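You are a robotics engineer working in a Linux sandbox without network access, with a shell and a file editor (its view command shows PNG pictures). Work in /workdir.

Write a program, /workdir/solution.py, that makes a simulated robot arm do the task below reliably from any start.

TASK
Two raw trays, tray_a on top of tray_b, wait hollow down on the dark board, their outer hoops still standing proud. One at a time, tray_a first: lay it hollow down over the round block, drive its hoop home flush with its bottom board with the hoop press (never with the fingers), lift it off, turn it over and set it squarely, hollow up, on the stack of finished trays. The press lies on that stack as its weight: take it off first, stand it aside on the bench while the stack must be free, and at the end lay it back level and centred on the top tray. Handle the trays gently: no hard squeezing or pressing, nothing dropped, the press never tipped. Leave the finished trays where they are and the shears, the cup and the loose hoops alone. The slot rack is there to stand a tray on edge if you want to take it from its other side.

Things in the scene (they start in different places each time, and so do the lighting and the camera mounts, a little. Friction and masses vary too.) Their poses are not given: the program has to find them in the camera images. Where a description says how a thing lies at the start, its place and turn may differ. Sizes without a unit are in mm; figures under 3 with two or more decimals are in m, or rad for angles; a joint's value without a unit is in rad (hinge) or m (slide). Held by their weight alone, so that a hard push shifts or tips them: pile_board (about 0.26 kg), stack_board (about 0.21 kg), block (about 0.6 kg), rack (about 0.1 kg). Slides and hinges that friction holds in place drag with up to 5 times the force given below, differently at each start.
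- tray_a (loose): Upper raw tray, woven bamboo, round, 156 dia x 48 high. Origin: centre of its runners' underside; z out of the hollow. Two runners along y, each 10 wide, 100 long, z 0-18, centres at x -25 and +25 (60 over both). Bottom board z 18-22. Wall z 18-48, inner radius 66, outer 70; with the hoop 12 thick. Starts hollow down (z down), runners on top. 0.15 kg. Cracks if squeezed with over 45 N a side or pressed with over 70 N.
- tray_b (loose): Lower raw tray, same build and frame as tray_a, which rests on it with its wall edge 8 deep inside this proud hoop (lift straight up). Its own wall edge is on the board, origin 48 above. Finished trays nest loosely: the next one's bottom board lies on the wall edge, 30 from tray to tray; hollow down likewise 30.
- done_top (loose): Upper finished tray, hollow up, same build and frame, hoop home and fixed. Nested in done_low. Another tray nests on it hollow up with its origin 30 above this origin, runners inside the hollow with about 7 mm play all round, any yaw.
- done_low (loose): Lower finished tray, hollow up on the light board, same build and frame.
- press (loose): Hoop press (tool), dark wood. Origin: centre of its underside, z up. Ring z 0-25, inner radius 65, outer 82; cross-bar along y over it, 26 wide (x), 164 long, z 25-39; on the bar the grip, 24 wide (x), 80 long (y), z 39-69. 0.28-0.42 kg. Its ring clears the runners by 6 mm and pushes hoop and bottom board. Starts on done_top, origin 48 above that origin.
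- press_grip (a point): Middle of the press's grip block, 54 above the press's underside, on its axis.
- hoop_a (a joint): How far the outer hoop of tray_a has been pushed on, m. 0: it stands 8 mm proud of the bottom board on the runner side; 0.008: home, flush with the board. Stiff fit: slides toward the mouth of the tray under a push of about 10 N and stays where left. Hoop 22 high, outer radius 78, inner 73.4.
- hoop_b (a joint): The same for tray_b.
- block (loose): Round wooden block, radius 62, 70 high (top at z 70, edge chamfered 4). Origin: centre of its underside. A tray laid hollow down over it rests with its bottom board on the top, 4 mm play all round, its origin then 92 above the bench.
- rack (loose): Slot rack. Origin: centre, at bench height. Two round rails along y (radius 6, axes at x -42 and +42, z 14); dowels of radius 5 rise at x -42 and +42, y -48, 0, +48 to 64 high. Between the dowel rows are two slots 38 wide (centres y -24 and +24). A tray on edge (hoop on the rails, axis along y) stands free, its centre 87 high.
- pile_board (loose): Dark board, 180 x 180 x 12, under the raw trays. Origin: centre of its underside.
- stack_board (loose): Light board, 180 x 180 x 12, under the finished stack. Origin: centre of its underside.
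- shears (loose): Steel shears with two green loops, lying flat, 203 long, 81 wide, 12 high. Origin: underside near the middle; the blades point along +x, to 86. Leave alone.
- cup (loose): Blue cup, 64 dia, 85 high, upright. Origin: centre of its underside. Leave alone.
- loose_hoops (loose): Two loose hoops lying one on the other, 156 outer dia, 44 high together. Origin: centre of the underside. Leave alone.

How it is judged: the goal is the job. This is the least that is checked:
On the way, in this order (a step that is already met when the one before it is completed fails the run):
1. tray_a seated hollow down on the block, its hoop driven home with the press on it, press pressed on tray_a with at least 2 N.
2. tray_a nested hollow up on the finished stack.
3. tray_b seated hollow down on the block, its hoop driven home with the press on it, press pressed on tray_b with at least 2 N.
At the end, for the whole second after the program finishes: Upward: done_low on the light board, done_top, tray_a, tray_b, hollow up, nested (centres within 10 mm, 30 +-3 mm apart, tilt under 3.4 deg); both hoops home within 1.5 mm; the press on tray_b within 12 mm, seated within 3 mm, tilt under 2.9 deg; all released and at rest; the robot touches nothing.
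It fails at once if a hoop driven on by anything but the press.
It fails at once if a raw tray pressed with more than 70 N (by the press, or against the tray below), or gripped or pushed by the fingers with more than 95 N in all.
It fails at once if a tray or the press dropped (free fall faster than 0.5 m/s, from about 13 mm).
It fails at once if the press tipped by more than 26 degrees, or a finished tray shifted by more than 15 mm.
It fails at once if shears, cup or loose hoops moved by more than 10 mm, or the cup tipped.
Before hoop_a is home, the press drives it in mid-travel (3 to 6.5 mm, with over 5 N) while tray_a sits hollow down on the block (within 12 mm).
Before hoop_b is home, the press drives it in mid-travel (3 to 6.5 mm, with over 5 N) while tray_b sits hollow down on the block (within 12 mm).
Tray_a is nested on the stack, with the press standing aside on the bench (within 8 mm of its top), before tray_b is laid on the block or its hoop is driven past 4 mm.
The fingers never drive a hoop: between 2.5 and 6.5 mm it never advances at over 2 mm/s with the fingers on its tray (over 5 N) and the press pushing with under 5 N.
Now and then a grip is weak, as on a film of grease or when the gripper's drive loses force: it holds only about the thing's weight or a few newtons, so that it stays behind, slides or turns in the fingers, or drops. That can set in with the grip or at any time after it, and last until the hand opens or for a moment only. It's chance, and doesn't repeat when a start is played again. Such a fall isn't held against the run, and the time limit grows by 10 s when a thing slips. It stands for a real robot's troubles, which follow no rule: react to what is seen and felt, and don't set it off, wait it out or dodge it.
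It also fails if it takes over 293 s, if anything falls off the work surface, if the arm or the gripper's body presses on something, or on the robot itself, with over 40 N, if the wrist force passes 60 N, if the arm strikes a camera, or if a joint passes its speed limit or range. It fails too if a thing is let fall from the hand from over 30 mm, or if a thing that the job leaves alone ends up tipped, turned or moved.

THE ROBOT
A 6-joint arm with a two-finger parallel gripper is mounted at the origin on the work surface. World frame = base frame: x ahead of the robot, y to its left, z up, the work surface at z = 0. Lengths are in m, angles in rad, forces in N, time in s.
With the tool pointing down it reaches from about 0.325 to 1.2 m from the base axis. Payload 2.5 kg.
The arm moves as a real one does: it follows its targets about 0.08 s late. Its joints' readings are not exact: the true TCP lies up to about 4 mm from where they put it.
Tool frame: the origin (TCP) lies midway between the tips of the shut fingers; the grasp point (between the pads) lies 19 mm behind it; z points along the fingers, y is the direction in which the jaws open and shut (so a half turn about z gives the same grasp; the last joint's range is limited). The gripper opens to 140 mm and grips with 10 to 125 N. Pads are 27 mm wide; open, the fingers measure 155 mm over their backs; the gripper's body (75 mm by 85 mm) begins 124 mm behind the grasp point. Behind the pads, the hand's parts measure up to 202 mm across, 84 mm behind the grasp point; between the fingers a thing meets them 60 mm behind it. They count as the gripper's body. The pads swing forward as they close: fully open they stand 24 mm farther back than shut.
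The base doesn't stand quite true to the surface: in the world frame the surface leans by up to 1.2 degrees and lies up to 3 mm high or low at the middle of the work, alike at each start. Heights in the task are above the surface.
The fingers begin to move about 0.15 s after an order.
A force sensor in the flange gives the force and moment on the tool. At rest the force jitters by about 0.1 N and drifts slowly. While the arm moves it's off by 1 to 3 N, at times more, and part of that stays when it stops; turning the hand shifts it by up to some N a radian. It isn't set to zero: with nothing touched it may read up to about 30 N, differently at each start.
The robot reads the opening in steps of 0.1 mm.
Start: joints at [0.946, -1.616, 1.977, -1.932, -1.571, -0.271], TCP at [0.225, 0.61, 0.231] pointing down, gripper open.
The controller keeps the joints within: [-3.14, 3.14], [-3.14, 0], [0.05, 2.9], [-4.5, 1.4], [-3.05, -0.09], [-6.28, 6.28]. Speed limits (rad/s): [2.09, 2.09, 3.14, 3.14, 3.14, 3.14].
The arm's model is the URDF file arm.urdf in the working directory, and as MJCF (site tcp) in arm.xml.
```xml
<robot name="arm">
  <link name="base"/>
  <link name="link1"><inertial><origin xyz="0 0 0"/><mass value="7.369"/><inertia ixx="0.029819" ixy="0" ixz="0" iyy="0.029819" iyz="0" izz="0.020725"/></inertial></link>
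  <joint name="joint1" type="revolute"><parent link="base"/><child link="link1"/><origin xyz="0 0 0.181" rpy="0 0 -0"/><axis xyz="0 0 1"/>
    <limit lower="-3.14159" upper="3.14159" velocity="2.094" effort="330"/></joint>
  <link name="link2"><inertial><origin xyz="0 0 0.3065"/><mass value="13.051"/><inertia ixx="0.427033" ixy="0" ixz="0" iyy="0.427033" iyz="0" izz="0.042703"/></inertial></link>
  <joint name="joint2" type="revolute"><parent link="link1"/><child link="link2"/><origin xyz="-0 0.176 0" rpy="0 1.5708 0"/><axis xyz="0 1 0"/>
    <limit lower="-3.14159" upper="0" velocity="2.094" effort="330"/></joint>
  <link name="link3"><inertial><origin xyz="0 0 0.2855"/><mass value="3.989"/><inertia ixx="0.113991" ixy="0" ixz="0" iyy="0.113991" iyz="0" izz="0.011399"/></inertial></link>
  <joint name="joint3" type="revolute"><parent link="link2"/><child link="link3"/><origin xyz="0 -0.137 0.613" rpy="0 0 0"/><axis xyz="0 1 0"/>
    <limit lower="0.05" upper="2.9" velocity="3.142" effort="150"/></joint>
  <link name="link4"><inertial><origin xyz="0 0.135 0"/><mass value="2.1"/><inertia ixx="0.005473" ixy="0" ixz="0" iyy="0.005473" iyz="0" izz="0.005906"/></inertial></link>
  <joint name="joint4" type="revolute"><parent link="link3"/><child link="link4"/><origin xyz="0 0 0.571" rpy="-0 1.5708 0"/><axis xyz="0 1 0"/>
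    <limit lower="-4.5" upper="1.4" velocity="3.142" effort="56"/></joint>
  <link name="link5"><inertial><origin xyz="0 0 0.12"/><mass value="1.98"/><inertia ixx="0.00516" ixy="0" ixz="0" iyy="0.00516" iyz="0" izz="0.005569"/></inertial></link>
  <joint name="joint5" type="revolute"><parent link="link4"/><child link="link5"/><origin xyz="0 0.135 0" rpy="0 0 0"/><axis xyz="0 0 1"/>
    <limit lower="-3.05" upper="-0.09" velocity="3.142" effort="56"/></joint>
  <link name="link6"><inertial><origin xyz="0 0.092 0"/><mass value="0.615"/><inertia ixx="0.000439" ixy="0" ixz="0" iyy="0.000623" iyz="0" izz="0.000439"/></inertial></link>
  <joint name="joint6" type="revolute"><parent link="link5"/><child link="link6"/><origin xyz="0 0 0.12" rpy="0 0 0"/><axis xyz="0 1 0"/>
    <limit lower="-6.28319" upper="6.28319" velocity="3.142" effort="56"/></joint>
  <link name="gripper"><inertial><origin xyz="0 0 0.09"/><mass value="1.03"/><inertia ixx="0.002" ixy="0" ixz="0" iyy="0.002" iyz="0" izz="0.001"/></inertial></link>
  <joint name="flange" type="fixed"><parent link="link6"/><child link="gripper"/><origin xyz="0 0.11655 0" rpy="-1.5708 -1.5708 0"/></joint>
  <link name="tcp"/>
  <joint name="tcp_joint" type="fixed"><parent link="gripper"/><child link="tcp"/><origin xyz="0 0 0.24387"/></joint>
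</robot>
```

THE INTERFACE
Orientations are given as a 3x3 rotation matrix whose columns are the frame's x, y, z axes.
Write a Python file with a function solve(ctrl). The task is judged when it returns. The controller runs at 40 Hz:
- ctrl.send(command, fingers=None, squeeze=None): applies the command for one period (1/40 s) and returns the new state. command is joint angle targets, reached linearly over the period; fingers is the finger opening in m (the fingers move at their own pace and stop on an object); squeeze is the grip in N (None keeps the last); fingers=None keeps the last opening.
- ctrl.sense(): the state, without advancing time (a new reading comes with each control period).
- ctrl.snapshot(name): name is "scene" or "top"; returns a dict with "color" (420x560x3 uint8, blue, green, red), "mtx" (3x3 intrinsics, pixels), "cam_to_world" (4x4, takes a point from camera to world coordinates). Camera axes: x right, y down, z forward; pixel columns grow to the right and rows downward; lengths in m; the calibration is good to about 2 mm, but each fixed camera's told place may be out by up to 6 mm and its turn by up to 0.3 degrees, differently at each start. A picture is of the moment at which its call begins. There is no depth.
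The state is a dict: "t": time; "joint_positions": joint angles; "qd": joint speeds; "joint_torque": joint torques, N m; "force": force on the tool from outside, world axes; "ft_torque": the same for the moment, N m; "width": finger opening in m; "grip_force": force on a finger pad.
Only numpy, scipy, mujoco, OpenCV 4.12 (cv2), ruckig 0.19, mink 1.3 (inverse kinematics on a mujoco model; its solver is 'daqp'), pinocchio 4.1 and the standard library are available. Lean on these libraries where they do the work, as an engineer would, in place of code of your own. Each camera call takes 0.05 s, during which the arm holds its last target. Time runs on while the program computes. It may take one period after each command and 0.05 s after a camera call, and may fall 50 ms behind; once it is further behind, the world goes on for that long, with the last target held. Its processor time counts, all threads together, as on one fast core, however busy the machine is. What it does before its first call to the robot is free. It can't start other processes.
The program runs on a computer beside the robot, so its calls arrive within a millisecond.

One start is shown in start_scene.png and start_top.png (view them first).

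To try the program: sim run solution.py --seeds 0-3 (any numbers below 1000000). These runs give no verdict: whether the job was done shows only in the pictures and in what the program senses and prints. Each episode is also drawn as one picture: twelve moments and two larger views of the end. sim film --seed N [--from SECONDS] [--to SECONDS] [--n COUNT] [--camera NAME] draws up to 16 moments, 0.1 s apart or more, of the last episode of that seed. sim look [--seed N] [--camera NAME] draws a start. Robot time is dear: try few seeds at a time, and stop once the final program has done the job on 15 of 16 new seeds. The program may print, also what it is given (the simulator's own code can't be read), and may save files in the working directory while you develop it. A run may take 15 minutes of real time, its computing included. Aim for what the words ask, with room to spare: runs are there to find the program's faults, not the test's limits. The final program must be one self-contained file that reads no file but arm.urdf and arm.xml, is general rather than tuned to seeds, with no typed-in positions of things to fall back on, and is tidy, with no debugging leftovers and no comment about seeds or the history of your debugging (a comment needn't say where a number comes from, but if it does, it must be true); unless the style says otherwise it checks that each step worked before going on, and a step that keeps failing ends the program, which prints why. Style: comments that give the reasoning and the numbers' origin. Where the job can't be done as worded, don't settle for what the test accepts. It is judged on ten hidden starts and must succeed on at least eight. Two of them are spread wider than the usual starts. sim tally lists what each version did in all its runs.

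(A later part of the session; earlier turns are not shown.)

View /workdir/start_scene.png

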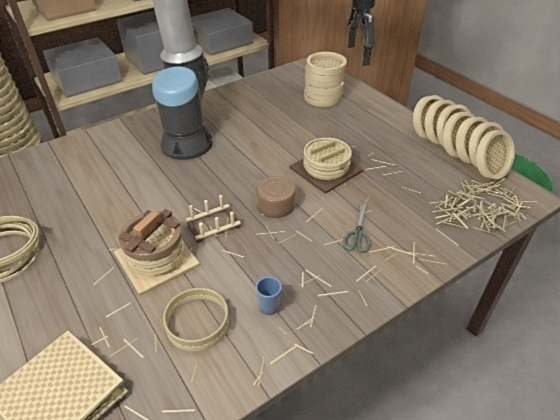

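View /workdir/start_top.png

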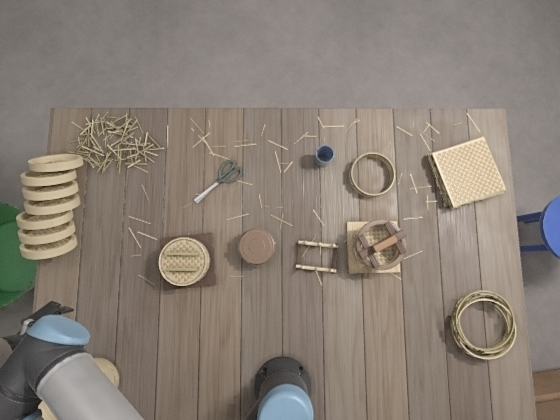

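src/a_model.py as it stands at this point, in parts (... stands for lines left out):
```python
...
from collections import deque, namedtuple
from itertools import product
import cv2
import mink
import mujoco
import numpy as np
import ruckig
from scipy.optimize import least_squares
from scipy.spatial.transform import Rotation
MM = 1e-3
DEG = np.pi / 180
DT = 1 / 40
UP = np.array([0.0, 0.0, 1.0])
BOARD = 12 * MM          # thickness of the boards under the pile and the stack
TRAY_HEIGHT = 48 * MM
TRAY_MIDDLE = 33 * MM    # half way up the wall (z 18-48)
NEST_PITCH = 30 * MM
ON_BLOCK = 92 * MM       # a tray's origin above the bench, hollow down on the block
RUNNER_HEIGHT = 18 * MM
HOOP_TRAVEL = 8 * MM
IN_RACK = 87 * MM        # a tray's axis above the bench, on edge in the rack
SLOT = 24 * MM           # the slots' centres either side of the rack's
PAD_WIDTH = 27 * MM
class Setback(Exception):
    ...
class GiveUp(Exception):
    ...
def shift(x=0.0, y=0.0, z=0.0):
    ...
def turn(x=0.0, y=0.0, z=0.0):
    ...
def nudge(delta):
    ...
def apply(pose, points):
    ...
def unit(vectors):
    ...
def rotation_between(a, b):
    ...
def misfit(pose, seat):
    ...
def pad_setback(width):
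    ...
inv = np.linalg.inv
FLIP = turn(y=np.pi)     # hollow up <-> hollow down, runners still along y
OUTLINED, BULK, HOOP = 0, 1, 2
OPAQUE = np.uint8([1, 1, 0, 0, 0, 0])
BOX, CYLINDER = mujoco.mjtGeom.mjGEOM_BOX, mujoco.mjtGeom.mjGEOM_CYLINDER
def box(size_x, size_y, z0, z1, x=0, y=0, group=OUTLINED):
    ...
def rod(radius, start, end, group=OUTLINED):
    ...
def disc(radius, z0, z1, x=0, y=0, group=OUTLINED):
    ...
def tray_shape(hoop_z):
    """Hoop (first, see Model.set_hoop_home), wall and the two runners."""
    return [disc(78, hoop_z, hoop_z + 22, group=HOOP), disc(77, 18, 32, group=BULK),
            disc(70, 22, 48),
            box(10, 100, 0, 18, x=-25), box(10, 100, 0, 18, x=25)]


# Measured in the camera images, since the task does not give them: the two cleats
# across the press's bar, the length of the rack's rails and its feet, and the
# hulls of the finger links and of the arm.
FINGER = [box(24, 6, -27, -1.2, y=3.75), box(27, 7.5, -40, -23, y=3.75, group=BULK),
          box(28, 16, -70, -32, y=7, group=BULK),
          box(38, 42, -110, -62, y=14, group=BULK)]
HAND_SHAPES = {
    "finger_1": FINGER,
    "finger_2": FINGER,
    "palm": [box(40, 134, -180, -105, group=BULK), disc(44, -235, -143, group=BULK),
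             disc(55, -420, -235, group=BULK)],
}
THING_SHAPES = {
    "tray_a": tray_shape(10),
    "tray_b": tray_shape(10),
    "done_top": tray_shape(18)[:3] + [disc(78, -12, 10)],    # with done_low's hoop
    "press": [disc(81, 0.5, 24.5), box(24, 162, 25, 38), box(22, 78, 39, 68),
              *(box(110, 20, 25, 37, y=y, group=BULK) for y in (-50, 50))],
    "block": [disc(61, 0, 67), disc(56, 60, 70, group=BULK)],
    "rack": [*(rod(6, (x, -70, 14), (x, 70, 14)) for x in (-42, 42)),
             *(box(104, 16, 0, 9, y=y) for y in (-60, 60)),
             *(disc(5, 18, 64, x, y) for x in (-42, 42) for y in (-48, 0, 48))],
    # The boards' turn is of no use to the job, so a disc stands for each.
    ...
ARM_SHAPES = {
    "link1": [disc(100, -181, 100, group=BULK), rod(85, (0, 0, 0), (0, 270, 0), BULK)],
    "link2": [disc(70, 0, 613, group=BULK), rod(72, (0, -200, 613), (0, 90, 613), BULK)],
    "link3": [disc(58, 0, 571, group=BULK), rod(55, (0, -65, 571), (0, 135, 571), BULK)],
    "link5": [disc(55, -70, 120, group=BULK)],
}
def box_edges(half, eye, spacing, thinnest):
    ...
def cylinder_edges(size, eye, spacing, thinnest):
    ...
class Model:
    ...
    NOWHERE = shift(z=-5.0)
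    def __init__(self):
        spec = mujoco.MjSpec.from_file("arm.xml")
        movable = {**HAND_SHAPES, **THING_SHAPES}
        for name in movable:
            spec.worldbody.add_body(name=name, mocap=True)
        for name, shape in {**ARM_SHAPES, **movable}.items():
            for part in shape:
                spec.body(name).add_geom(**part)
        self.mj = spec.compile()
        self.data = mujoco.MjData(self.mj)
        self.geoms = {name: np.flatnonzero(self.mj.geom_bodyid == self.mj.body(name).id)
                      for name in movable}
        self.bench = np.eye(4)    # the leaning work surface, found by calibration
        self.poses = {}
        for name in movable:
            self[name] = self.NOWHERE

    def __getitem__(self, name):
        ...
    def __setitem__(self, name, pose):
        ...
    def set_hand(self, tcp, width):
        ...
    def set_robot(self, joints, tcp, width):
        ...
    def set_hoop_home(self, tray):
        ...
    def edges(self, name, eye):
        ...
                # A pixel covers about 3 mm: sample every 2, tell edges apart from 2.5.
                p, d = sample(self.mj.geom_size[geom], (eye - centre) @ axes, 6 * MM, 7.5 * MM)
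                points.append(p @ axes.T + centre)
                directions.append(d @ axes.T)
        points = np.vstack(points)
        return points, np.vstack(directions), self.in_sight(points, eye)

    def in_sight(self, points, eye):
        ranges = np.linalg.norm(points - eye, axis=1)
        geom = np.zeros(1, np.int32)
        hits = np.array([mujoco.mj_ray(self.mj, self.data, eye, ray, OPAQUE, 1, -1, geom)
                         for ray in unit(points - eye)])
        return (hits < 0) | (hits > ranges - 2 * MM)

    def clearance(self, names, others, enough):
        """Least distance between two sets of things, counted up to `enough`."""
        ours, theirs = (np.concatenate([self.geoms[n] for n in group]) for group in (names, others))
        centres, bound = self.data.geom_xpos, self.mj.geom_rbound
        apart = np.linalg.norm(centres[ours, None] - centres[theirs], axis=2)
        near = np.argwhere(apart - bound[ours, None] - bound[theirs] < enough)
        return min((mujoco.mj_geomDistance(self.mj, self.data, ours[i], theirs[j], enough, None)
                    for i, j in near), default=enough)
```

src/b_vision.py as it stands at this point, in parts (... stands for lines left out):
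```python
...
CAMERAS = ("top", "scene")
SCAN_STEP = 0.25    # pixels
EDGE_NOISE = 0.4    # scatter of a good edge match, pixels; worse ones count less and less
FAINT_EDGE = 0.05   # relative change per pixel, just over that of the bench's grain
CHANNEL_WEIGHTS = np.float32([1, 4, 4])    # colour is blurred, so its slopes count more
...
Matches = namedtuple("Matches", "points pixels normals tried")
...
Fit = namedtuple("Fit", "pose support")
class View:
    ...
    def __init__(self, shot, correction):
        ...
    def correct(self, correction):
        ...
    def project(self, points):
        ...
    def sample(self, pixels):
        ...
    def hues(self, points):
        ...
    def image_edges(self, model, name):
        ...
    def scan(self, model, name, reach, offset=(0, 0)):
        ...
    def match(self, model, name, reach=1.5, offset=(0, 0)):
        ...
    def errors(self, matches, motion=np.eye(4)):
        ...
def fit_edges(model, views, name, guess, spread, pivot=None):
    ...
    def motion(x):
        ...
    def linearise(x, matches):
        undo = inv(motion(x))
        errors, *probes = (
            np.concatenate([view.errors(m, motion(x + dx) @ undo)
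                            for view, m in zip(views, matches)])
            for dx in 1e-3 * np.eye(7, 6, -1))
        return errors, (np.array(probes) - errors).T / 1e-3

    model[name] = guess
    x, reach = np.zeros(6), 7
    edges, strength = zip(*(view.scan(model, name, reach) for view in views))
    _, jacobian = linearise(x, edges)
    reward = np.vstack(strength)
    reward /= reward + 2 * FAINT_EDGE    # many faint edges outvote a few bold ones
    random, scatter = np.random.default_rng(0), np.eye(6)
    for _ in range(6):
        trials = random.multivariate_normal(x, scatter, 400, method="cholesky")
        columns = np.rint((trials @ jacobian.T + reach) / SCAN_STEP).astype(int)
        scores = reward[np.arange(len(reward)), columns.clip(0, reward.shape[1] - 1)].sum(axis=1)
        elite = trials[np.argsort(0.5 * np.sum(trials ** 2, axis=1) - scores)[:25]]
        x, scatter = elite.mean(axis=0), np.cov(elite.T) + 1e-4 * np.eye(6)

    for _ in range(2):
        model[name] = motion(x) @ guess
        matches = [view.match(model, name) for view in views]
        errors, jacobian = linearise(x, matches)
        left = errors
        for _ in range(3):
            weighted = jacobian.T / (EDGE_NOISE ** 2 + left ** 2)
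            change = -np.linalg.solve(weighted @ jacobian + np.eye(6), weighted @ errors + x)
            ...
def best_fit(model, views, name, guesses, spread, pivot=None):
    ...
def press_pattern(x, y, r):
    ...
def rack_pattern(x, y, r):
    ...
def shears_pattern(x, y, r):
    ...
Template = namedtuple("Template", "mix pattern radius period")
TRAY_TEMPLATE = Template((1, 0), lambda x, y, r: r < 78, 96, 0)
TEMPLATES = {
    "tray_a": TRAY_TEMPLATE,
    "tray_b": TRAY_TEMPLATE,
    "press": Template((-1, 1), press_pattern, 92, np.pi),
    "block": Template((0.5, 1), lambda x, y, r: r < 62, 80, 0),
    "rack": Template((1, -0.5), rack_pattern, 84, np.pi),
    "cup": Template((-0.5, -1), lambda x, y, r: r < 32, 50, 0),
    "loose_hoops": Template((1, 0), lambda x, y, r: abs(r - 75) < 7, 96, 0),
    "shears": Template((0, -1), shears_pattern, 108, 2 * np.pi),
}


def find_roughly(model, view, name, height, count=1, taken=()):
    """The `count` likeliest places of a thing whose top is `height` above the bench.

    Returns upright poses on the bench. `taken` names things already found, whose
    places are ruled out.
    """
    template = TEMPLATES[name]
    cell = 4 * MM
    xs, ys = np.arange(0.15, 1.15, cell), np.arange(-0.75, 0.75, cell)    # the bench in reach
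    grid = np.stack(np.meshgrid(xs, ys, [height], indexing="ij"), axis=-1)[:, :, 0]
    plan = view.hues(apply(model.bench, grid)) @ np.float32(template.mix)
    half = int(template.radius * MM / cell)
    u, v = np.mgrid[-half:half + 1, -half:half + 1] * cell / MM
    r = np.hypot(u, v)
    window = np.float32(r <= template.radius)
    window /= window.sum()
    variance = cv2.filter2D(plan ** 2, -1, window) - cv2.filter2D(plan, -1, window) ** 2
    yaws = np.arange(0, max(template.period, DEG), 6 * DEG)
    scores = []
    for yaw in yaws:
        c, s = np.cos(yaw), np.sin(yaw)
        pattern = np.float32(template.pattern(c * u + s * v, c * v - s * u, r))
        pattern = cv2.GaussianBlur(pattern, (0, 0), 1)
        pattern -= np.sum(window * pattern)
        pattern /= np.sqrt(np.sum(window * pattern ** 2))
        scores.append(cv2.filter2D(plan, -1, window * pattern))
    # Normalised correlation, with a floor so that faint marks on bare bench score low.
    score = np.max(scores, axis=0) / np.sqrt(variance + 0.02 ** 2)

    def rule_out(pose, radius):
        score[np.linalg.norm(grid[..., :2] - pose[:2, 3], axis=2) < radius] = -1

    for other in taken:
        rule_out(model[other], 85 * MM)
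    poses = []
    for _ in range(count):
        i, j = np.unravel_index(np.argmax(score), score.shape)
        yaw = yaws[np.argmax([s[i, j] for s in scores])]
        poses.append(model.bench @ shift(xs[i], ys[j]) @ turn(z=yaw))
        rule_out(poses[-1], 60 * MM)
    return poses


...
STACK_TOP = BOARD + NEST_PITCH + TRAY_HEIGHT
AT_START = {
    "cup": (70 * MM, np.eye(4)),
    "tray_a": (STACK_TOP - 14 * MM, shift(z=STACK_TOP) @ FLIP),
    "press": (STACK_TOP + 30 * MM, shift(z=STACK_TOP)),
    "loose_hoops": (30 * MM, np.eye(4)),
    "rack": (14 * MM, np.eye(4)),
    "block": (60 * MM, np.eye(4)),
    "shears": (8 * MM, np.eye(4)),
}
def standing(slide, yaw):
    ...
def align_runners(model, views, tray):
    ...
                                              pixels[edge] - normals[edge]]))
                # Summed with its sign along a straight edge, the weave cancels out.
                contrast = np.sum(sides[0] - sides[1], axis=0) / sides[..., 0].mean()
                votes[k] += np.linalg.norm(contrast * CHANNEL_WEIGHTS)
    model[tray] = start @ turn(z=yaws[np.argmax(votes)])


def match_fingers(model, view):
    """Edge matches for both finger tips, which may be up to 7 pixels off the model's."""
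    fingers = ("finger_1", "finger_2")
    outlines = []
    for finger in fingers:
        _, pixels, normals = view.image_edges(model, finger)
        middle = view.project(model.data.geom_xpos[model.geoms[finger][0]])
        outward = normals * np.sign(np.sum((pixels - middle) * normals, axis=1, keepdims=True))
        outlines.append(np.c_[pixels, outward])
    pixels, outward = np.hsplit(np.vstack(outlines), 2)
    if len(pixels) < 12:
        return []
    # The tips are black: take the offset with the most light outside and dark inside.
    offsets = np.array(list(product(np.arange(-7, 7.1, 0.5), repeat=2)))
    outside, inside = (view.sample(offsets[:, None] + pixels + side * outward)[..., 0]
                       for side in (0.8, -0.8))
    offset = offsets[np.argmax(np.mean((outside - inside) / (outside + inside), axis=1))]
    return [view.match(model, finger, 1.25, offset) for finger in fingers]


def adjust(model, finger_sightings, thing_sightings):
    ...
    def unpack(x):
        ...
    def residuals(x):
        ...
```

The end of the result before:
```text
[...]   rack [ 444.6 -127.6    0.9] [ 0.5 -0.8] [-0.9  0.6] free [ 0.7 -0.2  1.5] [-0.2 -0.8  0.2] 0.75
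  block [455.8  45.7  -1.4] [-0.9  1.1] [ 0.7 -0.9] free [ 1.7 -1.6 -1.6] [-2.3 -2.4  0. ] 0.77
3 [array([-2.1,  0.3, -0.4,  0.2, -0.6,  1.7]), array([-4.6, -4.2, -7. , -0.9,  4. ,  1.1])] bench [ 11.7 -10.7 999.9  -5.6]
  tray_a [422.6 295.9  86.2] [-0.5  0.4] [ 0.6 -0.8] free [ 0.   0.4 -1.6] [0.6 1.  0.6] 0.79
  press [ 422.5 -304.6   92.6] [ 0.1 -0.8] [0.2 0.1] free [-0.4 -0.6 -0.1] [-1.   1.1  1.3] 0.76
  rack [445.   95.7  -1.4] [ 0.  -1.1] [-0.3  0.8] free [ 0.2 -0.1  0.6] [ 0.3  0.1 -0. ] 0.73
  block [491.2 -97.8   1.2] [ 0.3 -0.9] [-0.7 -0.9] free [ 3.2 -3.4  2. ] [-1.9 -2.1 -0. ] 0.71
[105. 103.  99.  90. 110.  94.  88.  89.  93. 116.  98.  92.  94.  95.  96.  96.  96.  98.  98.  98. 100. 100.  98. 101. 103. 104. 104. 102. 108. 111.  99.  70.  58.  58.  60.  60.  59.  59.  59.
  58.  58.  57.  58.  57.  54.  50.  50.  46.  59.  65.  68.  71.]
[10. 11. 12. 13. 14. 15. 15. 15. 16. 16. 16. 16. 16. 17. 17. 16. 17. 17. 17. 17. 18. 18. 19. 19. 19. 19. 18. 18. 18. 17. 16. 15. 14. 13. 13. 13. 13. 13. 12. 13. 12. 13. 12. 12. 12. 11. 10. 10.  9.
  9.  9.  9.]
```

```bash
cd /workdir; python3 - <<'E'
p='src/a_model.py';s=open(p).read()
s=s.replace("[disc(61, 0, 67), disc(56, 60, 70, group=BULK)]","[disc(60, -1, 69)]")
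s=s.replace("""# hulls of the finger links and of the arm.
""","""# hulls of the finger links and of the arm. The finger tips, press and block are
# entered 1 to 2 mm undersize, since that is where their edges show in the images.
""")
open(p,'w').write(s)
p='src/b_vision.py';s=open(p).read()
s=s.replace("""            weighted = jacobian.T / (EDGE_NOISE ** 2 + left ** 2)
""","""            # Neighbouring matches err alike, so ten of them count as one.
            weighted = 0.1 * jacobian.T / (EDGE_NOISE ** 2 + left ** 2)
""")
open(p,'w').write(s)
E
cat > src/d_job.py <<'E'
# ---------------------------------------------------------------- planning

# The TCP in the thing's frame, the opening on it and around it, and the squeeze (N).
Grasp = namedtuple("Grasp", "tcp width gape squeeze")
# Poses in which a thing may be set down, and how deep it enters on the way there.
Place = namedtuple("Place", "seats depth")
Plan = namedtuple("Plan", "cost grasp seat")

TRAYS = ("tray_a", "tray_b")
LEAVE_ALONE = ("cup", "loose_hoops", "shears")
TRAVEL_HEIGHT = 0.22    # of the empty hand; the press on the full stack reaches 189 mm
ENTRY = 33 * MM         # the fingers close in by feel over this; no grasp is deeper
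STAND_OFF = 60 * MM


def pinch(deepest, pitch, along, width, squeeze):
    """Both half-turn twins of a grasp, pitched about the jaws' axis.

    The pads' leading corner reaches the plane z = 0 of the frame `deepest`, and the
    middle of their tips lies `along` its x axis.
    """
    tip = shift(x=along, z=-PAD_WIDTH / 2 * abs(np.sin(pitch)))
    tcp = deepest @ tip @ turn(y=pitch) @ shift(z=pad_setback(width))
    return [Grasp(tcp @ turn(z=twist), width, width + 18 * MM, squeeze) for twist in (0, np.pi)]


# The tips stop 2.5 mm above the bar. The squeeze must carry a push of up to 50 N by friction.
PRESS_GRASPS = pinch(shift(z=41.5 * MM) @ turn(z=np.pi / 2) @ FLIP, 0, 0, 24 * MM, 100)

# A tray is wider than the hand opens, which leaves two holds, both at two thirds or
# less of the 45 N that would crack it.
# Over both runners, 3.5 mm short of the bottom board. Pitched by 45 degrees, the
# hand can swing the tray from flat to on edge while itself staying clear of the bench.
RUNNER_GRASPS = [grasp for pitch in np.array([0, -45, 45]) * DEG
                 for grasp in pinch(shift(z=14.5 * MM) @ turn(z=np.pi / 2), pitch,
                                    PAD_WIDTH / 2 * np.sin(pitch), 60 * MM, 30)]
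# On wall and hoop from the hollow side, 3.5 mm short of the floor. The flat inner pad
# bridges the curve, so the 12 mm feel like 14. Pitched by 30 degrees, the hand takes
# a tray on edge from above the level, clear of neighbours and of the wrist's singularity.
WALL_GRASPS = [grasp for around in np.arange(0, 360, 15) * DEG
               for pitch in np.array([0, -30, 30]) * DEG
               for grasp in pinch(turn(z=around) @ shift(y=71 * MM, z=25.5 * MM) @ FLIP, pitch,
                                  11 * MM * np.tan(pitch), 14 * MM, 25)]


def any_turn(pose, count=12):
    return [pose @ turn(z=yaw) for yaw in np.arange(count) * 2 * np.pi / count]


def lean(tcp):
    """The hand's angle from pointing straight down."""
    return np.arccos(np.clip(-tcp[2, 2], -1, 1))


def raised(pose, height):
    return shift(z=max(0.0, height - pose[2, 3])) @ pose


def others(name):
    return [other for other in THING_SHAPES if other != name]


def hand_cost(model, name, tcp, gape):
    """How awkward a hand pose is: crowded, leaning or far out. Infinite if unusable."""
    if lean(tcp) > 70 * DEG:
        return np.inf
    model.set_hand(tcp, gape)
    gaps = np.array([model.clearance(HAND_SHAPES, [other], 25 * MM) for other in others(name)])
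    if gaps.min() < 2 * MM:
        return np.inf
    return 6 * np.sum((1 - gaps / (25 * MM)) ** 2) + lean(tcp) + np.hypot(*tcp[:2, 3])


def plans(model, name, start, seats, hand=None):
    """The ways to take a thing from `start` to one of `seats`, best first."""
    found = []
    for grasp in PRESS_GRASPS if name == "press" else RUNNER_GRASPS + WALL_GRASPS:
        take = start @ grasp.tcp
        cost = hand_cost(model, name, take, grasp.gape)
        if cost == np.inf:
            continue
        if hand is not None:
            cost += 0.1 * np.linalg.norm(rotation_between(hand, take))
        for seat in seats:
            swing = np.linalg.norm(rotation_between(start, seat))
            if swing < 150 * DEG:
                total = cost + swing + hand_cost(model, name, seat @ grasp.tcp, grasp.gape)
                found.append(Plan(total, grasp, seat))
    return sorted((plan for plan in found if plan.cost < np.inf), key=lambda plan: plan.cost)


def rack_seats(model):
    """A tray on edge in either slot, facing either way.

    Its runners stand upright: only so do they pass between the dowels.
    """
    return [seat for facing, slot in product((0, np.pi), (-SLOT, SLOT))
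            for seat in any_turn(model["rack"] @ turn(z=facing) @ shift(y=slot, z=IN_RACK)
                                 @ turn(x=np.pi / 2) @ shift(z=-TRAY_MIDDLE), 2)]


def plans_via_rack(model, tray, seats, hand):
    """The ways to stand a tray in the rack, best first counting the way on to `seats`."""
    found = []
    for slot in rack_seats(model):
        into = plans(model, tray, model[tray], [slot], hand)
        onward = into and plans(model, tray, slot, seats)
        if onward:
            found += [plan._replace(cost=plan.cost + onward[0].cost) for plan in into]
    return sorted(found, key=lambda plan: plan.cost)


def free_spot(model, name, near):
    """The clear place on the bench closest to the thing `near`, as an upright pose."""
    was = model[name]
    spots = [model.bench @ shift(x, y)
             for x, y in product(np.arange(0.26, 0.85, 0.02), np.arange(-0.4, 0.41, 0.02))
             if np.hypot(x, y) > 0.36]    # the arm reaches in to 0.325
    spots.sort(key=lambda spot: np.linalg.norm((spot - model[near])[:2, 3]))
    try:
        for spot in spots:
            model[name] = spot
            if (model.clearance([name], others(name), 45 * MM) >= 45 * MM
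                    and model.clearance([name], LEAVE_ALONE, 60 * MM) >= 60 * MM):
                return spot
    finally:
        model[name] = was
    raise GiveUp(f"no room on the bench for the {name}")


def carry_path(model, name, in_hand, width, start, end):
    """TCP waypoints from `start` to `end`, as low as is clear, so that a fall is short."""
    was = model[name]

    def clear(tcp):
        model.set_hand(tcp, width)
        model[name] = tcp @ in_hand
        return model.clearance([name, *HAND_SHAPES], others(name), 14 * MM) >= 14 * MM

    lowest = min(start[2, 3], end[2, 3])
    for height in np.arange(lowest, lowest + 0.2, 10 * MM):
        a, b = raised(start, height), raised(end, height)
        if all(clear(between(a, b, share)) for share in np.linspace(0.04, 0.96, 24)):
            break
    model[name] = was
    return a, b, end


# --------------------------------------------------------------------- job

GOOD_FIT = 0.5      # right poses score about 0.6 to 0.8
MAX_SETBACKS = 5    # in one stage


class Job:
    def __init__(self, ctrl):
        self.model = Model()
        self.ctrl = ctrl
        self.arm = Arm(ctrl)
        self.corrections = {camera: np.zeros(6) for camera in CAMERAS}
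        self.hooped = set()
        self.stack_top = "done_top"
        self.in_hand = None       # the held thing's pose in the TCP frame

    def run(self):
        self.survey()
        self.persist("standing the press aside", self.stand_press_aside)
        for tray in TRAYS:
            self.persist(f"hooping {tray}", self.hoop, tray)
            self.persist("standing the press aside", self.stand_press_aside)
            self.persist(f"stacking {tray}", self.stack, tray)
        self.persist("laying the press back", self.lay_press_back)

    def say(self, text):
        print(f"[{self.arm.state['t']:5.1f} s] {text}")

    def persist(self, stage, step, *args):
        """Repeat a step, which looks first and returns True once it sees the stage done."""
        self.say(stage)
        reason = "the result never looked right"
        for _ in range(3 + MAX_SETBACKS):    # without setbacks no stage needs over 3 steps
            try:
                if step(*args):
                    return
            except Setback as setback:
                reason = str(setback)
                self.say(f"setback: {reason}")
                self.free_hand()
        raise GiveUp(f"{stage} keeps failing: {reason}")

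    # ---- stages

    def stand_press_aside(self):
        spot = Place(any_turn(free_spot(self.model, "press", "block")), 0.0)
        if self.arm.held_width is not None:
            self.carry("press", self.nearest(spot.seats, "press"), spot.depth)
            self.put_down("press")
        elif misfit(self.locate("press"), self.model.bench)[1] < 6 * MM:
            return True
        else:
            self.transfer("press", spot)
        return False

    def hoop(self, tray):
        model = self.model
        seat = model["block"] @ shift(z=ON_BLOCK) @ FLIP
        aside, above, tilt = misfit(self.locate(tray), seat)
        if aside > 9 * MM or above > 4 * MM or tilt > 4 * DEG:
            # Runners along the rack's rails: the tray will then only need tipping up.
            self.transfer(tray, Place(any_turn(seat, 2), 26 * MM))
            return False
        self.locate("press")
        on_hoop = model[tray] @ shift(z=RUNNER_HEIGHT - HOOP_TRAVEL) @ FLIP
        plan = self.pick("press", plans(model, "press", model["press"], any_turn(on_hoop),
                                        self.arm.target))
        self.carry("press", plan.seat, RUNNER_HEIGHT - HOOP_TRAVEL)
        self.drive_hoop(plan.seat)
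        self.hooped.add(tray)
        model.set_hoop_home(tray)
        return True

    def stack(self, tray):
        seat = self.model[self.stack_top] @ shift(z=NEST_PITCH)
        aside, above, tilt = misfit(self.locate(tray), seat)
        if aside < 8 * MM and above < 3.5 * MM and tilt < 3 * DEG:
            self.stack_top = tray
            return True
        self.transfer(tray, Place(any_turn(seat), RUNNER_HEIGHT))
        return False

    def lay_press_back(self):
        seat = self.model[self.stack_top] @ shift(z=TRAY_HEIGHT)
        aside, above, tilt = misfit(self.locate("press"), seat)
        if aside < 6 * MM and above < 4 * MM and tilt < 2.5 * DEG:
            return True
        self.transfer("press", Place(any_turn(seat), 0.0))
        return False

    # ---- seeing

    def sync(self):
        state = self.arm.state
        self.model.set_robot(state["joint_positions"], self.arm.tcp(), state["width"])

    def look(self):
        self.arm.wait(0.2)
        self.sync()
        shots = [self.ctrl.snapshot(camera) for camera in CAMERAS]
        return [View(shot, self.corrections[camera]) for camera, shot in zip(CAMERAS, shots)]

    def show_fingers(self):
        """Show the finger tips to the cameras across the workspace; returns the sightings.

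        The hand leans, or the wrist would hide it from the top camera. It leans both
        forward and sideways, so that an error in the tips' length partly cancels.
        """
        model, arm = self.model, self.arm
        forward, sideways = turn(y=-0.8) @ FLIP, turn(x=-0.8) @ turn(z=-np.pi / 2) @ FLIP
        arm.step(fingers=40 * MM, squeeze=20)
        stops = []
        for x, y, hand in ((0.40, 0.30, sideways), (0.42, -0.05, sideways), (0.62, -0.30, forward),
                           (0.72, 0.00, forward), (0.62, 0.32, forward)):
            arm.move(shift(x, y, TRAVEL_HEIGHT - 0.02) @ hand)
            for camera, view in zip(CAMERAS, self.look()):
                stops.append((camera, view, match_fingers(model, view), arm.state, arm.tcp()))
        adjust(model, [(camera, view, m) for camera, view, found, *_ in stops for m in found], [])
        # With the cameras nearly right, a second, narrow search mends stray matches.
        sightings = []
        for camera, view, _, state, tcp in stops:
            model.set_robot(state["joint_positions"], tcp, state["width"])
            sightings += [(camera, view, view.match(model, finger)) for finger in FINGERS]
        return sightings

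    def survey(self):
        """Calibrate, and find everything in the pictures taken before the arm moved in."""
        model = self.model
        views = self.look()
        at_start = self.arm.joints, self.arm.tcp(), self.arm.state["width"]
        fingers = self.show_fingers()
        self.corrections = adjust(model, fingers, [])
        for camera, view in zip(CAMERAS, views):
            view.correct(self.corrections[camera])
        model.set_robot(*at_start)

        found = []
        for name, (height, over_bench) in AT_START.items():
            guesses = [pose @ over_bench
                       for pose in find_roughly(model, views[0], name, height, found)]
            model[name] = guesses[0]
            if name not in LEAVE_ALONE:
                best_fit(model, views, name, guesses, standing(5 * MM, 3 * DEG))
            found.append(name)
        align_runners(model, views, "tray_a")
        fitted = [name for name in found if name not in LEAVE_ALONE]
        for _ in range(2):
            fits = {name: fit_edges(model, views, name, model[name], standing(3 * MM, 3 * DEG))
                    for name in fitted}
            self.corrections = adjust(model, fingers, [
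                (camera, view, view.match(model, name, 2), name)
                for name in fitted for camera, view in zip(CAMERAS, views)])
        for name, fit in fits.items():
            if fit.support < GOOD_FIT:
                raise GiveUp(f"cannot make out the {name}")

        # What lies hidden underneath is assumed for now and looked at once it is uncovered.
        model["tray_b"] = model["tray_a"] @ shift(z=NEST_PITCH)
        model["pile_board"] = model["tray_a"] @ shift(z=STACK_TOP) @ FLIP
        model["done_top"] = model["press"] @ shift(z=-TRAY_HEIGHT)
        model["stack_board"] = model["press"] @ shift(z=-STACK_TOP)
        model["block"] = shift(*(model["block"] - model["rack"])[:3, 3]) @ model["rack"]

    def step_aside(self, centre, radius):
        """Move the empty hand just far enough for both cameras to see around `centre`."""
        model, arm = self.model, self.arm
        eyes = [view.eye for view in self.look()]
        angles = np.arange(8) * np.pi / 4
        points = np.vstack([centre, centre + radius * np.c_[np.cos(angles), np.sin(angles),
                                                            0 * angles]])
        if not model.robot_hides(points, eyes):
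            return
        here = raised(arm.target, TRAVEL_HEIGHT)
        heading = np.arctan2(here[1, 1], here[0, 1]) - np.pi / 2
        stops = [shift(x, y, here[2, 3]) @ turn(z=heading) @ FLIP
                 for x, y in product(np.arange(0.28, 0.7, 0.08), np.arange(-0.6, 0.61, 0.06))
                 if np.hypot(x, y) > 0.35]
        for stop in sorted(stops, key=lambda pose: np.linalg.norm((pose - here)[:3, 3])):
            joints = arm.solve(stop, arm.joints)
            if joints is not None:
                model.set_robot(joints, stop, arm.state["width"])
                if not model.robot_hides(points, eyes) and arm.trace([here, stop]) is not None:
                    arm.move(here, stop)
                    return

    def locate(self, name):
        """Find a tray or the press: where it was last, or failing that anywhere."""
        model = self.model
        self.step_aside(apply(model[name], TRAY_MIDDLE * UP), 60 * MM)
        views = self.look()
        fit = fit_lying(model, views, name, model[name])
        if fit.support < GOOD_FIT:
            self.step_aside(model[name][:3, 3] * (1, 1, 0), 0.18)
            views = self.look()
            fit = search(model, views, name)
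            if fit.support < GOOD_FIT:
                raise Setback(f"cannot find the {name}")
        # The fixtures stand loose and may have been nudged.
        for fixture in ("rack", "block", "done_top"):
            was = model[fixture]
            covered = any(np.linalg.norm((model[n] - was)[:2, 3]) < 60 * MM
                          for n in (*TRAYS, "press"))
            if covered or fit_edges(model, views, fixture, was,
                                    standing(3 * MM, 2 * DEG * (fixture == "rack"))
                                    ).support < GOOD_FIT:
                model[fixture] = was
        return model[name]

    def check_hold(self, name):
        """See whether the thing has slid or turned in the fingers, and note it if so."""
        model = self.model
        views = self.look()
        tcp = self.arm.tcp()
        expected, pads = tcp @ self.in_hand, tcp @ shift(z=-10 * MM)
        # Flat pads let it slide along them and turn about the jaws' axis (y), little else.
        spread = 2 * MM, 1 * MM, 2 * MM, 1.5 * DEG, 3 * DEG, 1 * DEG
        fit = fit_edges(model, views, name, expected, spread, pads)
        if fit.support < GOOD_FIT:
            guesses = [shift(z=-sag * MM) @ pads @ turn(y=pitch * DEG) @ inv(pads) @ expected
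                       for sag in (0, 6, 12) for pitch in range(-48, 49, 8)]
            fit = best_fit(model, views, name, guesses, spread, pads)
        aside, above, tilt = misfit(fit.pose, expected)
        moved = fit.support >= GOOD_FIT and (max(aside, above) > 2 * MM or tilt > 2 * DEG)
        model[name] = fit.pose if moved else expected
        self.in_hand = inv(tcp) @ model[name]
        return moved

    # ---- handling

    def nearest(self, seats, name):
        return min(seats, key=lambda seat: np.linalg.norm(rotation_between(self.model[name], seat)))

    def transfer(self, name, place):
        """Take a thing to its place, or to the rack if it has to be turned over first."""
        model, hand = self.model, self.arm.target
        options, depth = plans(model, name, model[name], place.seats, hand), place.depth
        if not options and name in TRAYS:
            # The hoop meets the rails 43 mm below the dowels' tops.
            options, depth = plans_via_rack(model, name, place.seats, hand), 46 * MM
        self.carry(name, self.pick(name, options).seat, depth)
        self.put_down(name)

    def pick(self, name, options):
        """Grip a thing by the first of the plans that the arm can reach; returns that plan."""
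        arm = self.arm
        for plan in options:
            take = self.model[name] @ plan.grasp.tcp
            stand_off = take @ shift(z=-STAND_OFF)
            path = [raised(arm.target, TRAVEL_HEIGHT), raised(stand_off, TRAVEL_HEIGHT),
                    stand_off, take @ shift(z=-ENTRY)]
            traced = arm.trace([*path, plan.seat @ plan.grasp.tcp], samples=3)
            if traced is not None and np.abs(traced[1:, -1, 5]).max() < 5:    # spare wrist turn
                break
        else:
            raise Setback(f"no way to get hold of the {name}")
        arm.step(fingers=plan.grasp.gape, squeeze=20)
        arm.move(*path)
        if arm.feel(take[:3, 2], ENTRY, 25 * MM, arm.settle(), limit=4.0):
            raise Setback(f"the fingers met something on the way to the {name}")
        arm.grip(plan.grasp.width, plan.grasp.squeeze)
        self.in_hand = inv(plan.grasp.tcp)
        return plan

    def carry(self, name, seat, depth):
        """Lift the held thing straight out, carry it over `seat` and lower it till it touches."""
        model, arm = self.model, self.arm
        on_edge = abs(model[name][2, 2]) < 0.5
        lifted = shift(z=(55 if on_edge else 35) * MM) @ arm.target
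        gap = depth + 8 * MM
        hover = shift(z=gap + 14 * MM) @ seat @ inv(self.in_hand)
        try:
            arm.move(*carry_path(model, name, self.in_hand, arm.held_width, lifted, hover))
            for _ in range(3):
                if not self.check_hold(name):
                    break
                arm.move(shift(z=gap + 14 * MM) @ seat @ inv(self.in_hand))
            arm.move(shift(z=gap) @ seat @ inv(self.in_hand))
            zero = arm.settle()
            touched = (arm.feel(-UP, gap - 4 * MM, 20 * MM, zero)
                       or arm.feel(-UP, 18 * MM, 5 * MM, zero))
        finally:
            model[name] = arm.tcp() @ self.in_hand
        short = (model[name] - seat)[2, 3]
        if not touched:
            raise Setback(f"the {name} met nothing where it should have come to rest")
        if short > 5 * MM:
            raise Setback(f"the {name} caught {short / MM:.0f} mm above its place")

    def put_down(self, name):
        self.let_go()

    def let_go(self):
        arm = self.arm
        arm.release(arm.state["width"] + 18 * MM)
        back = arm.target @ shift(z=-STAND_OFF)
        arm.move(back, raised(back, TRAVEL_HEIGHT))

    def free_hand(self):
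        """After a setback: rest whatever is still held on what lies below, and back away."""
        arm = self.arm
        try:
            if arm.held_width is not None:
                arm.move(shift(z=3 * MM) @ arm.target)
                arm.feel(-UP, arm.target[2, 3], 15 * MM, arm.settle())
        except Setback as setback:
            self.say(f"setback: {setback}")
        self.let_go()

    def drive_hoop(self, seat):
        """Push the press, which rests on the hoop, down until the bottom board stops it."""
        arm = self.arm
        arm.move(shift(z=1 * MM) @ arm.target)
        zero = arm.settle()
        z0 = arm.tcp()[2, 3] - 1 * MM
        sliding, limit, stalled = [], 53.0, 0
        for _ in range(int(15 / DT)):
            force = arm.state["force"] - zero
            travel = z0 - arm.tcp()[2, 3]
            if 3 * MM < travel < 6 * MM:
                sliding.append(force[2])
            elif travel >= 6 * MM and sliding:
                limit = min(53.0, np.median(sliding) + 10)
            speed = np.clip(0.12 * MM * (limit + 1 - force[2]), -2 * MM, 3 * MM)
            arm.step(shift(*force[:2] * 0.1 * MM * DT, -speed * DT) @ arm.target)
            stalled = stalled + 1 if force[2] > limit - 2 else 0
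            if stalled > 12:
                break
        self.say(f"travel {travel/MM:.1f} sliding {np.median(sliding):.1f} force {force}")


def solve(ctrl):
    cv2.setNumThreads(1)    # every thread's time is charged to the robot's clock
    job = Job(ctrl)
    try:
        job.run()
        job.say("done")
    except (GiveUp, Setback) as reason:
        job.say(f"giving up: {reason}")
E
python3 - <<'E'
p='src/a_model.py';s=open(p).read()
a=s.index("    def in_sight");b=s.index("    def clearance")
s=s[:a]+'''    def cast(self, points, eye):
        """How far the lines of sight to the points get, and the geom each ends on (or -1)."""
        geom = np.zeros(1, np.int32)
        hits = [(mujoco.mj_ray(self.mj, self.data, eye, ray, OPAQUE, 1, -1, geom), geom[0])
                for ray in unit(points - eye)]
        return np.transpose(hits)

    def in_sight(self, points, eye):
        distances, geoms = self.cast(points, eye)
        return (geoms < 0) | (distances > np.linalg.norm(points - eye, axis=1) - 2 * MM)

    def robot_hides(self, points, eyes):
        return any(np.isin(self.cast(points, eye)[1], self.robot_geoms).any() for eye in eyes)

'''+s[b:]
s=s.replace("""                      for name in movable}
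""","""                      for name in (*ARM_SHAPES, *movable)}
        self.robot_geoms = np.concatenate([self.geoms[n] for n in (*ARM_SHAPES, *HAND_SHAPES)])
""")
s=s.replace('HAND_SHAPES = {','FINGERS = ("finger_1", "finger_2")\nHAND_SHAPES = {')
open(p,'w').write(s)
p='src/b_vision.py';s=open(p).read()
s=s.replace('    fingers = ("finger_1", "finger_2")\n','').replace("for finger in fingers","for finger in FINGERS")
s=s.replace("height, count=1, taken=()","height, taken=()").replace("The `count` likeliest places","The likely places")
a=s.index("    poses = []\n    for _ in range(count)");b=s.index("        i, j = np.unravel")
s=s[:a]+"    poses, best = [], score.max()\n    while len(poses) < 4 and score.max() > 0.8 * best:\n"+s[b:]
s=s.replace("def match_fingers(",'''def fit_lying(model, views, name, guess):
    """Fit a tray or the press that lies free, at about `guess`."""
    spread = 4 * MM, 4 * MM, 3 * MM, 2 * DEG, 2 * DEG, 3 * DEG
    fit = fit_edges(model, views, name, guess, spread)
    if name != "press" and fit.pose[2, 2] < -0.5:
        align_runners(model, views, name)
        fit = fit_edges(model, views, name, model[name], spread)
    # A fitted tilt is good to about a degree. Anything near level is in fact level.
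    axis = fit.pose[:3, 2] * np.sign(fit.pose[2, 2])
    righting = np.cross(axis, model.bench[:3, 2])
    if np.linalg.norm(righting) < 2.5 * DEG:
        middle = shift(*apply(fit.pose, 20 * MM * UP))
        model[name] = middle @ turn(*righting) @ inv(middle) @ fit.pose
    return Fit(model[name], fit.support)


def search(model, views, name):
    return Fit(model[name], 0)


def match_fingers(''')
open(p,'w').write(s)
E
cat > dev/hook.py <<'E'

# ======== development instrumentation (appended to the program for test runs only)
import pickle as _pk, traceback as _tb
np.set_printoptions(precision=1, suppress=True, linewidth=170)
_solve = solve; _J = [None]; _REC = dict(states=[], looks=[], events=[])
def _wrap(cls, name, after):
    f = getattr(cls, name)
    def g(self, *a, **k):
        pre = dict(_J[0].model.poses) if _J[0] else None
        r = f(self, *a, **k); after(self, a, r, pre); return r
    setattr(cls, name, g)
def _p(*a): print('   %.1f' % _J[0].arm.state['t'], *a)
_wrap(Job, '__init__', lambda s, a, r, p: _J.__setitem__(0, s))
_wrap(Job, 'survey', lambda s, a, r, p: _p('bench', s.model.bench[2]*1e3, *[(n[:5], np.round(s.model[n][:2,3]*1e3).tolist()) for n in AT_START]))
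_wrap(Job, 'look', lambda s, a, r, p: _REC['looks'].append(dict(t=s.arm.state['t'], shots=_REC['last'][-2:], poses=p, cor=s.corrections, bench=s.model.bench, state=s.arm.state, tcp=s.arm.tcp(), in_hand=s.in_hand, gp=s.model.mj.geom_pos.copy())))
_sup = []; _fe = fit_edges
def fit_edges(m, v, n, *a):
    f = _fe(m, v, n, *a); _sup.append((n, f.support, f.pose, a[0])); return f
def _loc(s, a, r, p):
    n = a[0]; _REC['looks'][-1].update(name=n, after=dict(s.model.poses))
    _p('loc', n, r[:3,3]*1e3, 'd', (r-p[n])[:3,3]*1e3, 'tilt %.1f' % (misfit(r,p[n])[2]/DEG), 'sup %.2f' % [x for x in _sup if x[0]==n][-1][1],
       *[(f, np.round((s.model[f]-p[f])[:2,3]*1e3,1).tolist()) for f in ('rack','block','done_top') if np.abs(s.model[f]-p[f])[:2,3].max()>1e-3])
_wrap(Job, 'locate', _loc)
def _ch(s, a, r, p):
    n, su, P, G = _sup[-1]; _REC['looks'][-1].update(name=n, after=dict(s.model.poses))
    _p('hold', n, r, 'sup %.2f' % su, (P-G)[:3,3]*1e3, rotation_between(G,P)/DEG, 'w %.1f f %.0f' % (s.arm.state['width']*1e3, s.arm.state['grip_force']))
_wrap(Job, 'check_hold', _ch)
_wrap(Job, 'carry', lambda s, a, r, p: _p('touch', a[0], '%.1f' % ((s.model[a[0]]-a[1])[2,3]*1e3)))
class _C:
    def __init__(s, c): s.c = c
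    def sense(s): return s.c.sense()
    def send(s, *a, **k):
        r = s.c.send(*a, **k); _REC['states'].append(np.r_[r['t'], r['joint_positions'], r['force'], r['ft_torque'], r['width'], r['grip_force'], _J[0].arm.held_width or 0, _J[0].arm.target[:3,3]]); return r
    def snapshot(s, n):
        r = s.c.snapshot(n); _REC['last'] = _REC.get('last', [])[-1:] + [r]; return r
def solve(ctrl):
    try: _solve(_C(ctrl))
    except Exception: print(_tb.format_exc()[-900:])
    finally:
        h = int(abs(_REC['looks'][0]['shots'][0]['cam_to_world'][0, 3]) * 1e7); print('ID', h)
        _pk.dump(_REC, open(f'/workdir/data/r_{h}.pkl', 'wb'))
E
cat > dev/run.sh <<'E'
cd /workdir; cat src/*.py > solution.py; cat solution.py dev/hook.py $2 > dev/test.py
sim run dev/test.py --seeds $1 > /tmp/o.txt; cat /tmp/o.txt >> data/all.txt
python3 - <<'P'
import re,os
for b in re.split(r'\n(?=seed \d+:)',open('/tmp/o.txt').read()):
    m=re.search(r'seed (\d+):.*?ID (\d+)',b,re.S)
    if m and os.path.exists(f'data/r_{m[2]}.pkl'): os.rename(f'data/r_{m[2]}.pkl',f'data/r{m[1]}.pkl')
P
cat /tmp/o.txt
E
time bash dev/run.sh 0
```

```text
seed 0: stopped at 168.99 s: the program stopped with an error, or used up its computing time (168.99 s, 3.64 s of it while the program computed)
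  peaks (forces smoothed over 0.04 s; joint_speed as a share of its limit): {'wrist_N': 17.83, 'joint_speed': 0.56}
  printed:
    Traceback (most recent call last):
      File "/workdir/dev/test.py", line 1336, in solve
        _pk.dump(_REC, open(f'/workdir/data/r_{h}.pkl', 'wb'))
        ~~~~~~~~^^^^^^^^^^^^^^^^^^^^^^^^^^^^^^^^^^^^^^^^^^^^^^
    OSError: [Errno 27] File too large
       8.4 bench [  2.5 -11.5 999.9  -1.3] ('cup', [742.0, -130.0]) ('tray_', [535.0, -372.0]) ('press', [504.0, 317.0]) ('loose', [774.0, -298.0]) ('rack', [462.0, 86.0]) ('block', [476.0, -83.0]) ('shear', [734.0, 314.0])
    [  8.4 s] standing the press aside
       12.3 loc press [503.7 317.6  85.6] d [-0.4  0.2 -0.7] tilt 0.0 sup 0.70
       20.3 hold press True sup 0.79 [-0.2  2.4  0.9] [0.7 0.1 0.2] w 20.2 f 98
       20.9 hold press False sup 0.81 [-0.6  0.1 -0.1] [-0.3  0.4  0. ] w 20.2 f 98
       22.7 touch press 0.1
       25.3 loc press [ 339.1 -219.9    1.7] d [-0.8  0.  -0.4] tilt 0.0 sup 0.78 ('done_top', [-0.4, 1.0])
    [ 25.3 s] hooping tray_a
       25.9 loc tray_a [ 534.5 -372.5   94.2] d [-0.3  0.  -0.1] tilt 0.0 sup 0.73
       32.6 hold tray_a False sup 0.83 [-0.2 -0.3  0.6] [ 0.5  0.3 -0.1] w 58.5 f 30
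       35.9 touch tray_a -1.0
       38.5 loc tray_a [474.9 -81.7  93.1] d [-0.2 -0.5  1.3] tilt 0.0 sup 0.77
       40.0 loc press [ 339.1 -220.1    1.7] d [-0.1 -0.2  0. ] tilt 0.0 sup 0.79
       46.2 hold press False sup 0.74 [-0.9 -0.3  0.3] [-0.   0.3  0.2] w 20.0 f 98
       48.5 touch press 0.3
    [ 53.4 s] travel 7.3 sliding 11.5 force [-3.3  1.5 20. ]
    [ 53.4 s] standing the press aside
       55.6 hold press False sup 0.83 [-1.   0.8 -0. ] [-0.2  0.9  0.3] w 20.0 f 98
       57.4 touch press 0.2
       59.9 loc press [ 318.9 -218.6    1.7] d [-1.   1.3 -0.5] tilt 0.0 sup 0.78
    [ 59.9 s] stacking tray_a
       60.5 loc tray_a [474.8 -81.8  93.6] d [-0.1 -0.1  0.5] tilt 0.0 sup 0.78
       68.9 hold tray_a True sup 0.75 [-1.   3.9 -0.8] [ 1.9  0.1 -0.6] w 58.4 f 30
       69.6 hold tray_a False sup 0.64 [-0.8  1.3 -0.7] [1.2 0.3 0.2] w 58.4 f 30
       73.8 touch tray_a -0.2
       75.8 loc tray_a [466.8  27.8  86.4] d [ 0.3 -2.4  0.1] tilt 1.8 sup 0.80 ('block', [1.7, 0.1])
       84.1 hold tray_a True sup 0.75 [0.2 1.4 2.1] [ 0.2 -0.8  0.2] w 11.5 f 25
       84.6 hold tray_a False sup 0.75 [-0.2  0.3  0. ] [0.1 0.2 0.1] w 11.5 f 25
       87.3 touch tray_a 0.7
       89.9 loc tray_a [503.7 319.8  68.8] d [ 0.2  1.6 -0.1] tilt 0.0 sup 0.71 ('rack', [-1.1, 0.1]) ('block', [-1.0, -0.7])
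    [ 89.9 s] hooping tray_b
       90.5 loc tray_b [ 535.9 -373.5   65.3] d [ 1.1 -0.7  1. ] tilt 0.0 sup 0.80
       98.1 hold tray_b False sup 0.80 [0.  0.5 0.2] [ 0.9  0.4 -0.2] w 58.5 f 30
       101.2 touch tray_b 0.3
       103.8 loc tray_b [475.6 -80.9  93.3] d [-0.5  0.9  0.3] tilt 0.0 sup 0.77
       105.3 loc press [ 318.9 -218.5    1. ] d [-0.   0.1 -0.6] tilt 0.0 sup 0.76
       111.7 hold press False sup 0.72 [-1.3 -0.7  0.8] [0.1 0.5 0.2] w 20.0 f 98
       114.1 touch press -0.3
    [119.0 s] travel 7.4 sliding 11.6 force [-3.3  1.6 20.5]
    [119.0 s] standing the press aside
       121.3 hold press False sup 0.83 [-1.4  0.5  0.4] [-0.1  0.9  0.4] w 20.0 f 98
       123.2 touch press -0.3
       125.7 loc press [ 318.7 -218.9    1.7] d [-1.2  0.9  0. ] tilt 0.0 sup 0.78
    [125.7 s] stacking tray_b
       126.3 loc tray_b [475.6 -80.9  93.6] d [ 0.  -0.   0.3] tilt 0.0 sup 0.80
       134.7 hold tray_b True sup 0.70 [-0.7  4.  -0.6] [ 1.9 -0.  -0.6] w 58.4 f 30
       135.4 hold tray_b False sup 0.67 [-0.7  0.1 -0.7] [ 0.  -0.  -0.2] w 58.4 f 30
       139.5 touch tray_b 0.1
       141.5 loc tray_b [465.4  27.5  86.3] d [ 0.2 -2.7 -0.2] tilt 1.5 sup 0.78
       149.8 hold tray_b True sup 0.79 [0.1 1.5 2.1] [ 0.4 -0.6  0.2] w 11.5 f 25
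       150.3 hold tray_b False sup 0.81 [ 0.1 -0.   0.1] [ 0.   0.1 -0. ] w 11.5 f 25
       153.0 touch tray_b 0.5
       155.6 loc tray_b [503.5 321.5  98.8] d [-0.1  1.4 -0.5] tilt 0.0 sup 0.74
    [155.6 s] laying the press back
       156.2 loc press [ 318.4 -219.1    1. ] d [-0.3 -0.2 -0.8] tilt 0.0 sup 0.76
       164.4 hold press True sup 0.82 [-2.  -1.3  0.7] [-0.3  0.9  0.1] w 20.0 f 98
       165.0 hold press False sup 0.80 [ 0.1 -0.3 -0.1] [ 0.2 -0.3 -0. ] w 20.0 f 98
       166.6 touch press 1.1
       168.9 loc press [502.9 321.8 147.2] d [-0.3 -0.3 -0.7] tilt 0.0 sup 0.73
    [168.9 s] done
    ID 4034493
seed 0 drawn, picture: /workdir/pics/film_38_0.png
1 run

real	5m11.001s
user	0m0.084s
sys	0m0.034s
```

View /workdir/pics/film_38_0.png

```bash
cd /workdir; ls -la data/r0.pkl; sim film --seed 0 --from 62 --to 89 --n 16; sim tally | tail -3
```

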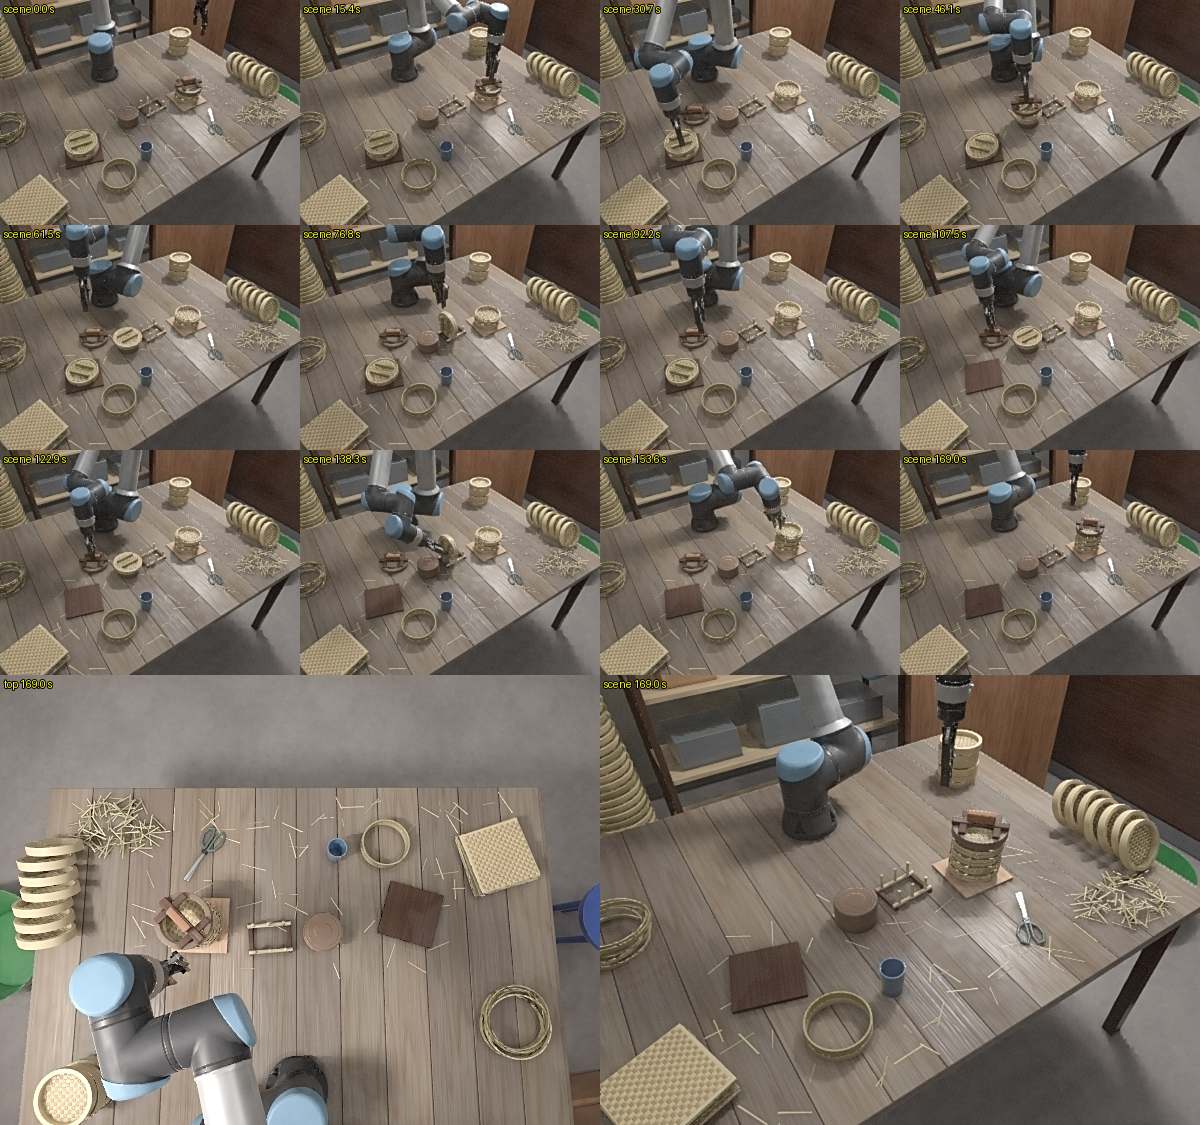

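```text
-rw-r--r-- 1 agent agent 67108864 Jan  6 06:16 data/r0.pkl
picture: /workdir/pics/part_0_0.png
version 4, dev/cal.py: 4 runs, on seeds 0-3; peak wrist force 3 N, highest fall 0 mm, largest shift of a thing to be left alone 0 mm
version 5, dev/test.py: 1 runs, on seeds 0; peak wrist force 18 N, highest fall 0 mm, largest shift of a thing to be left alone 2 mm
The program as it stands hasn't run.
```

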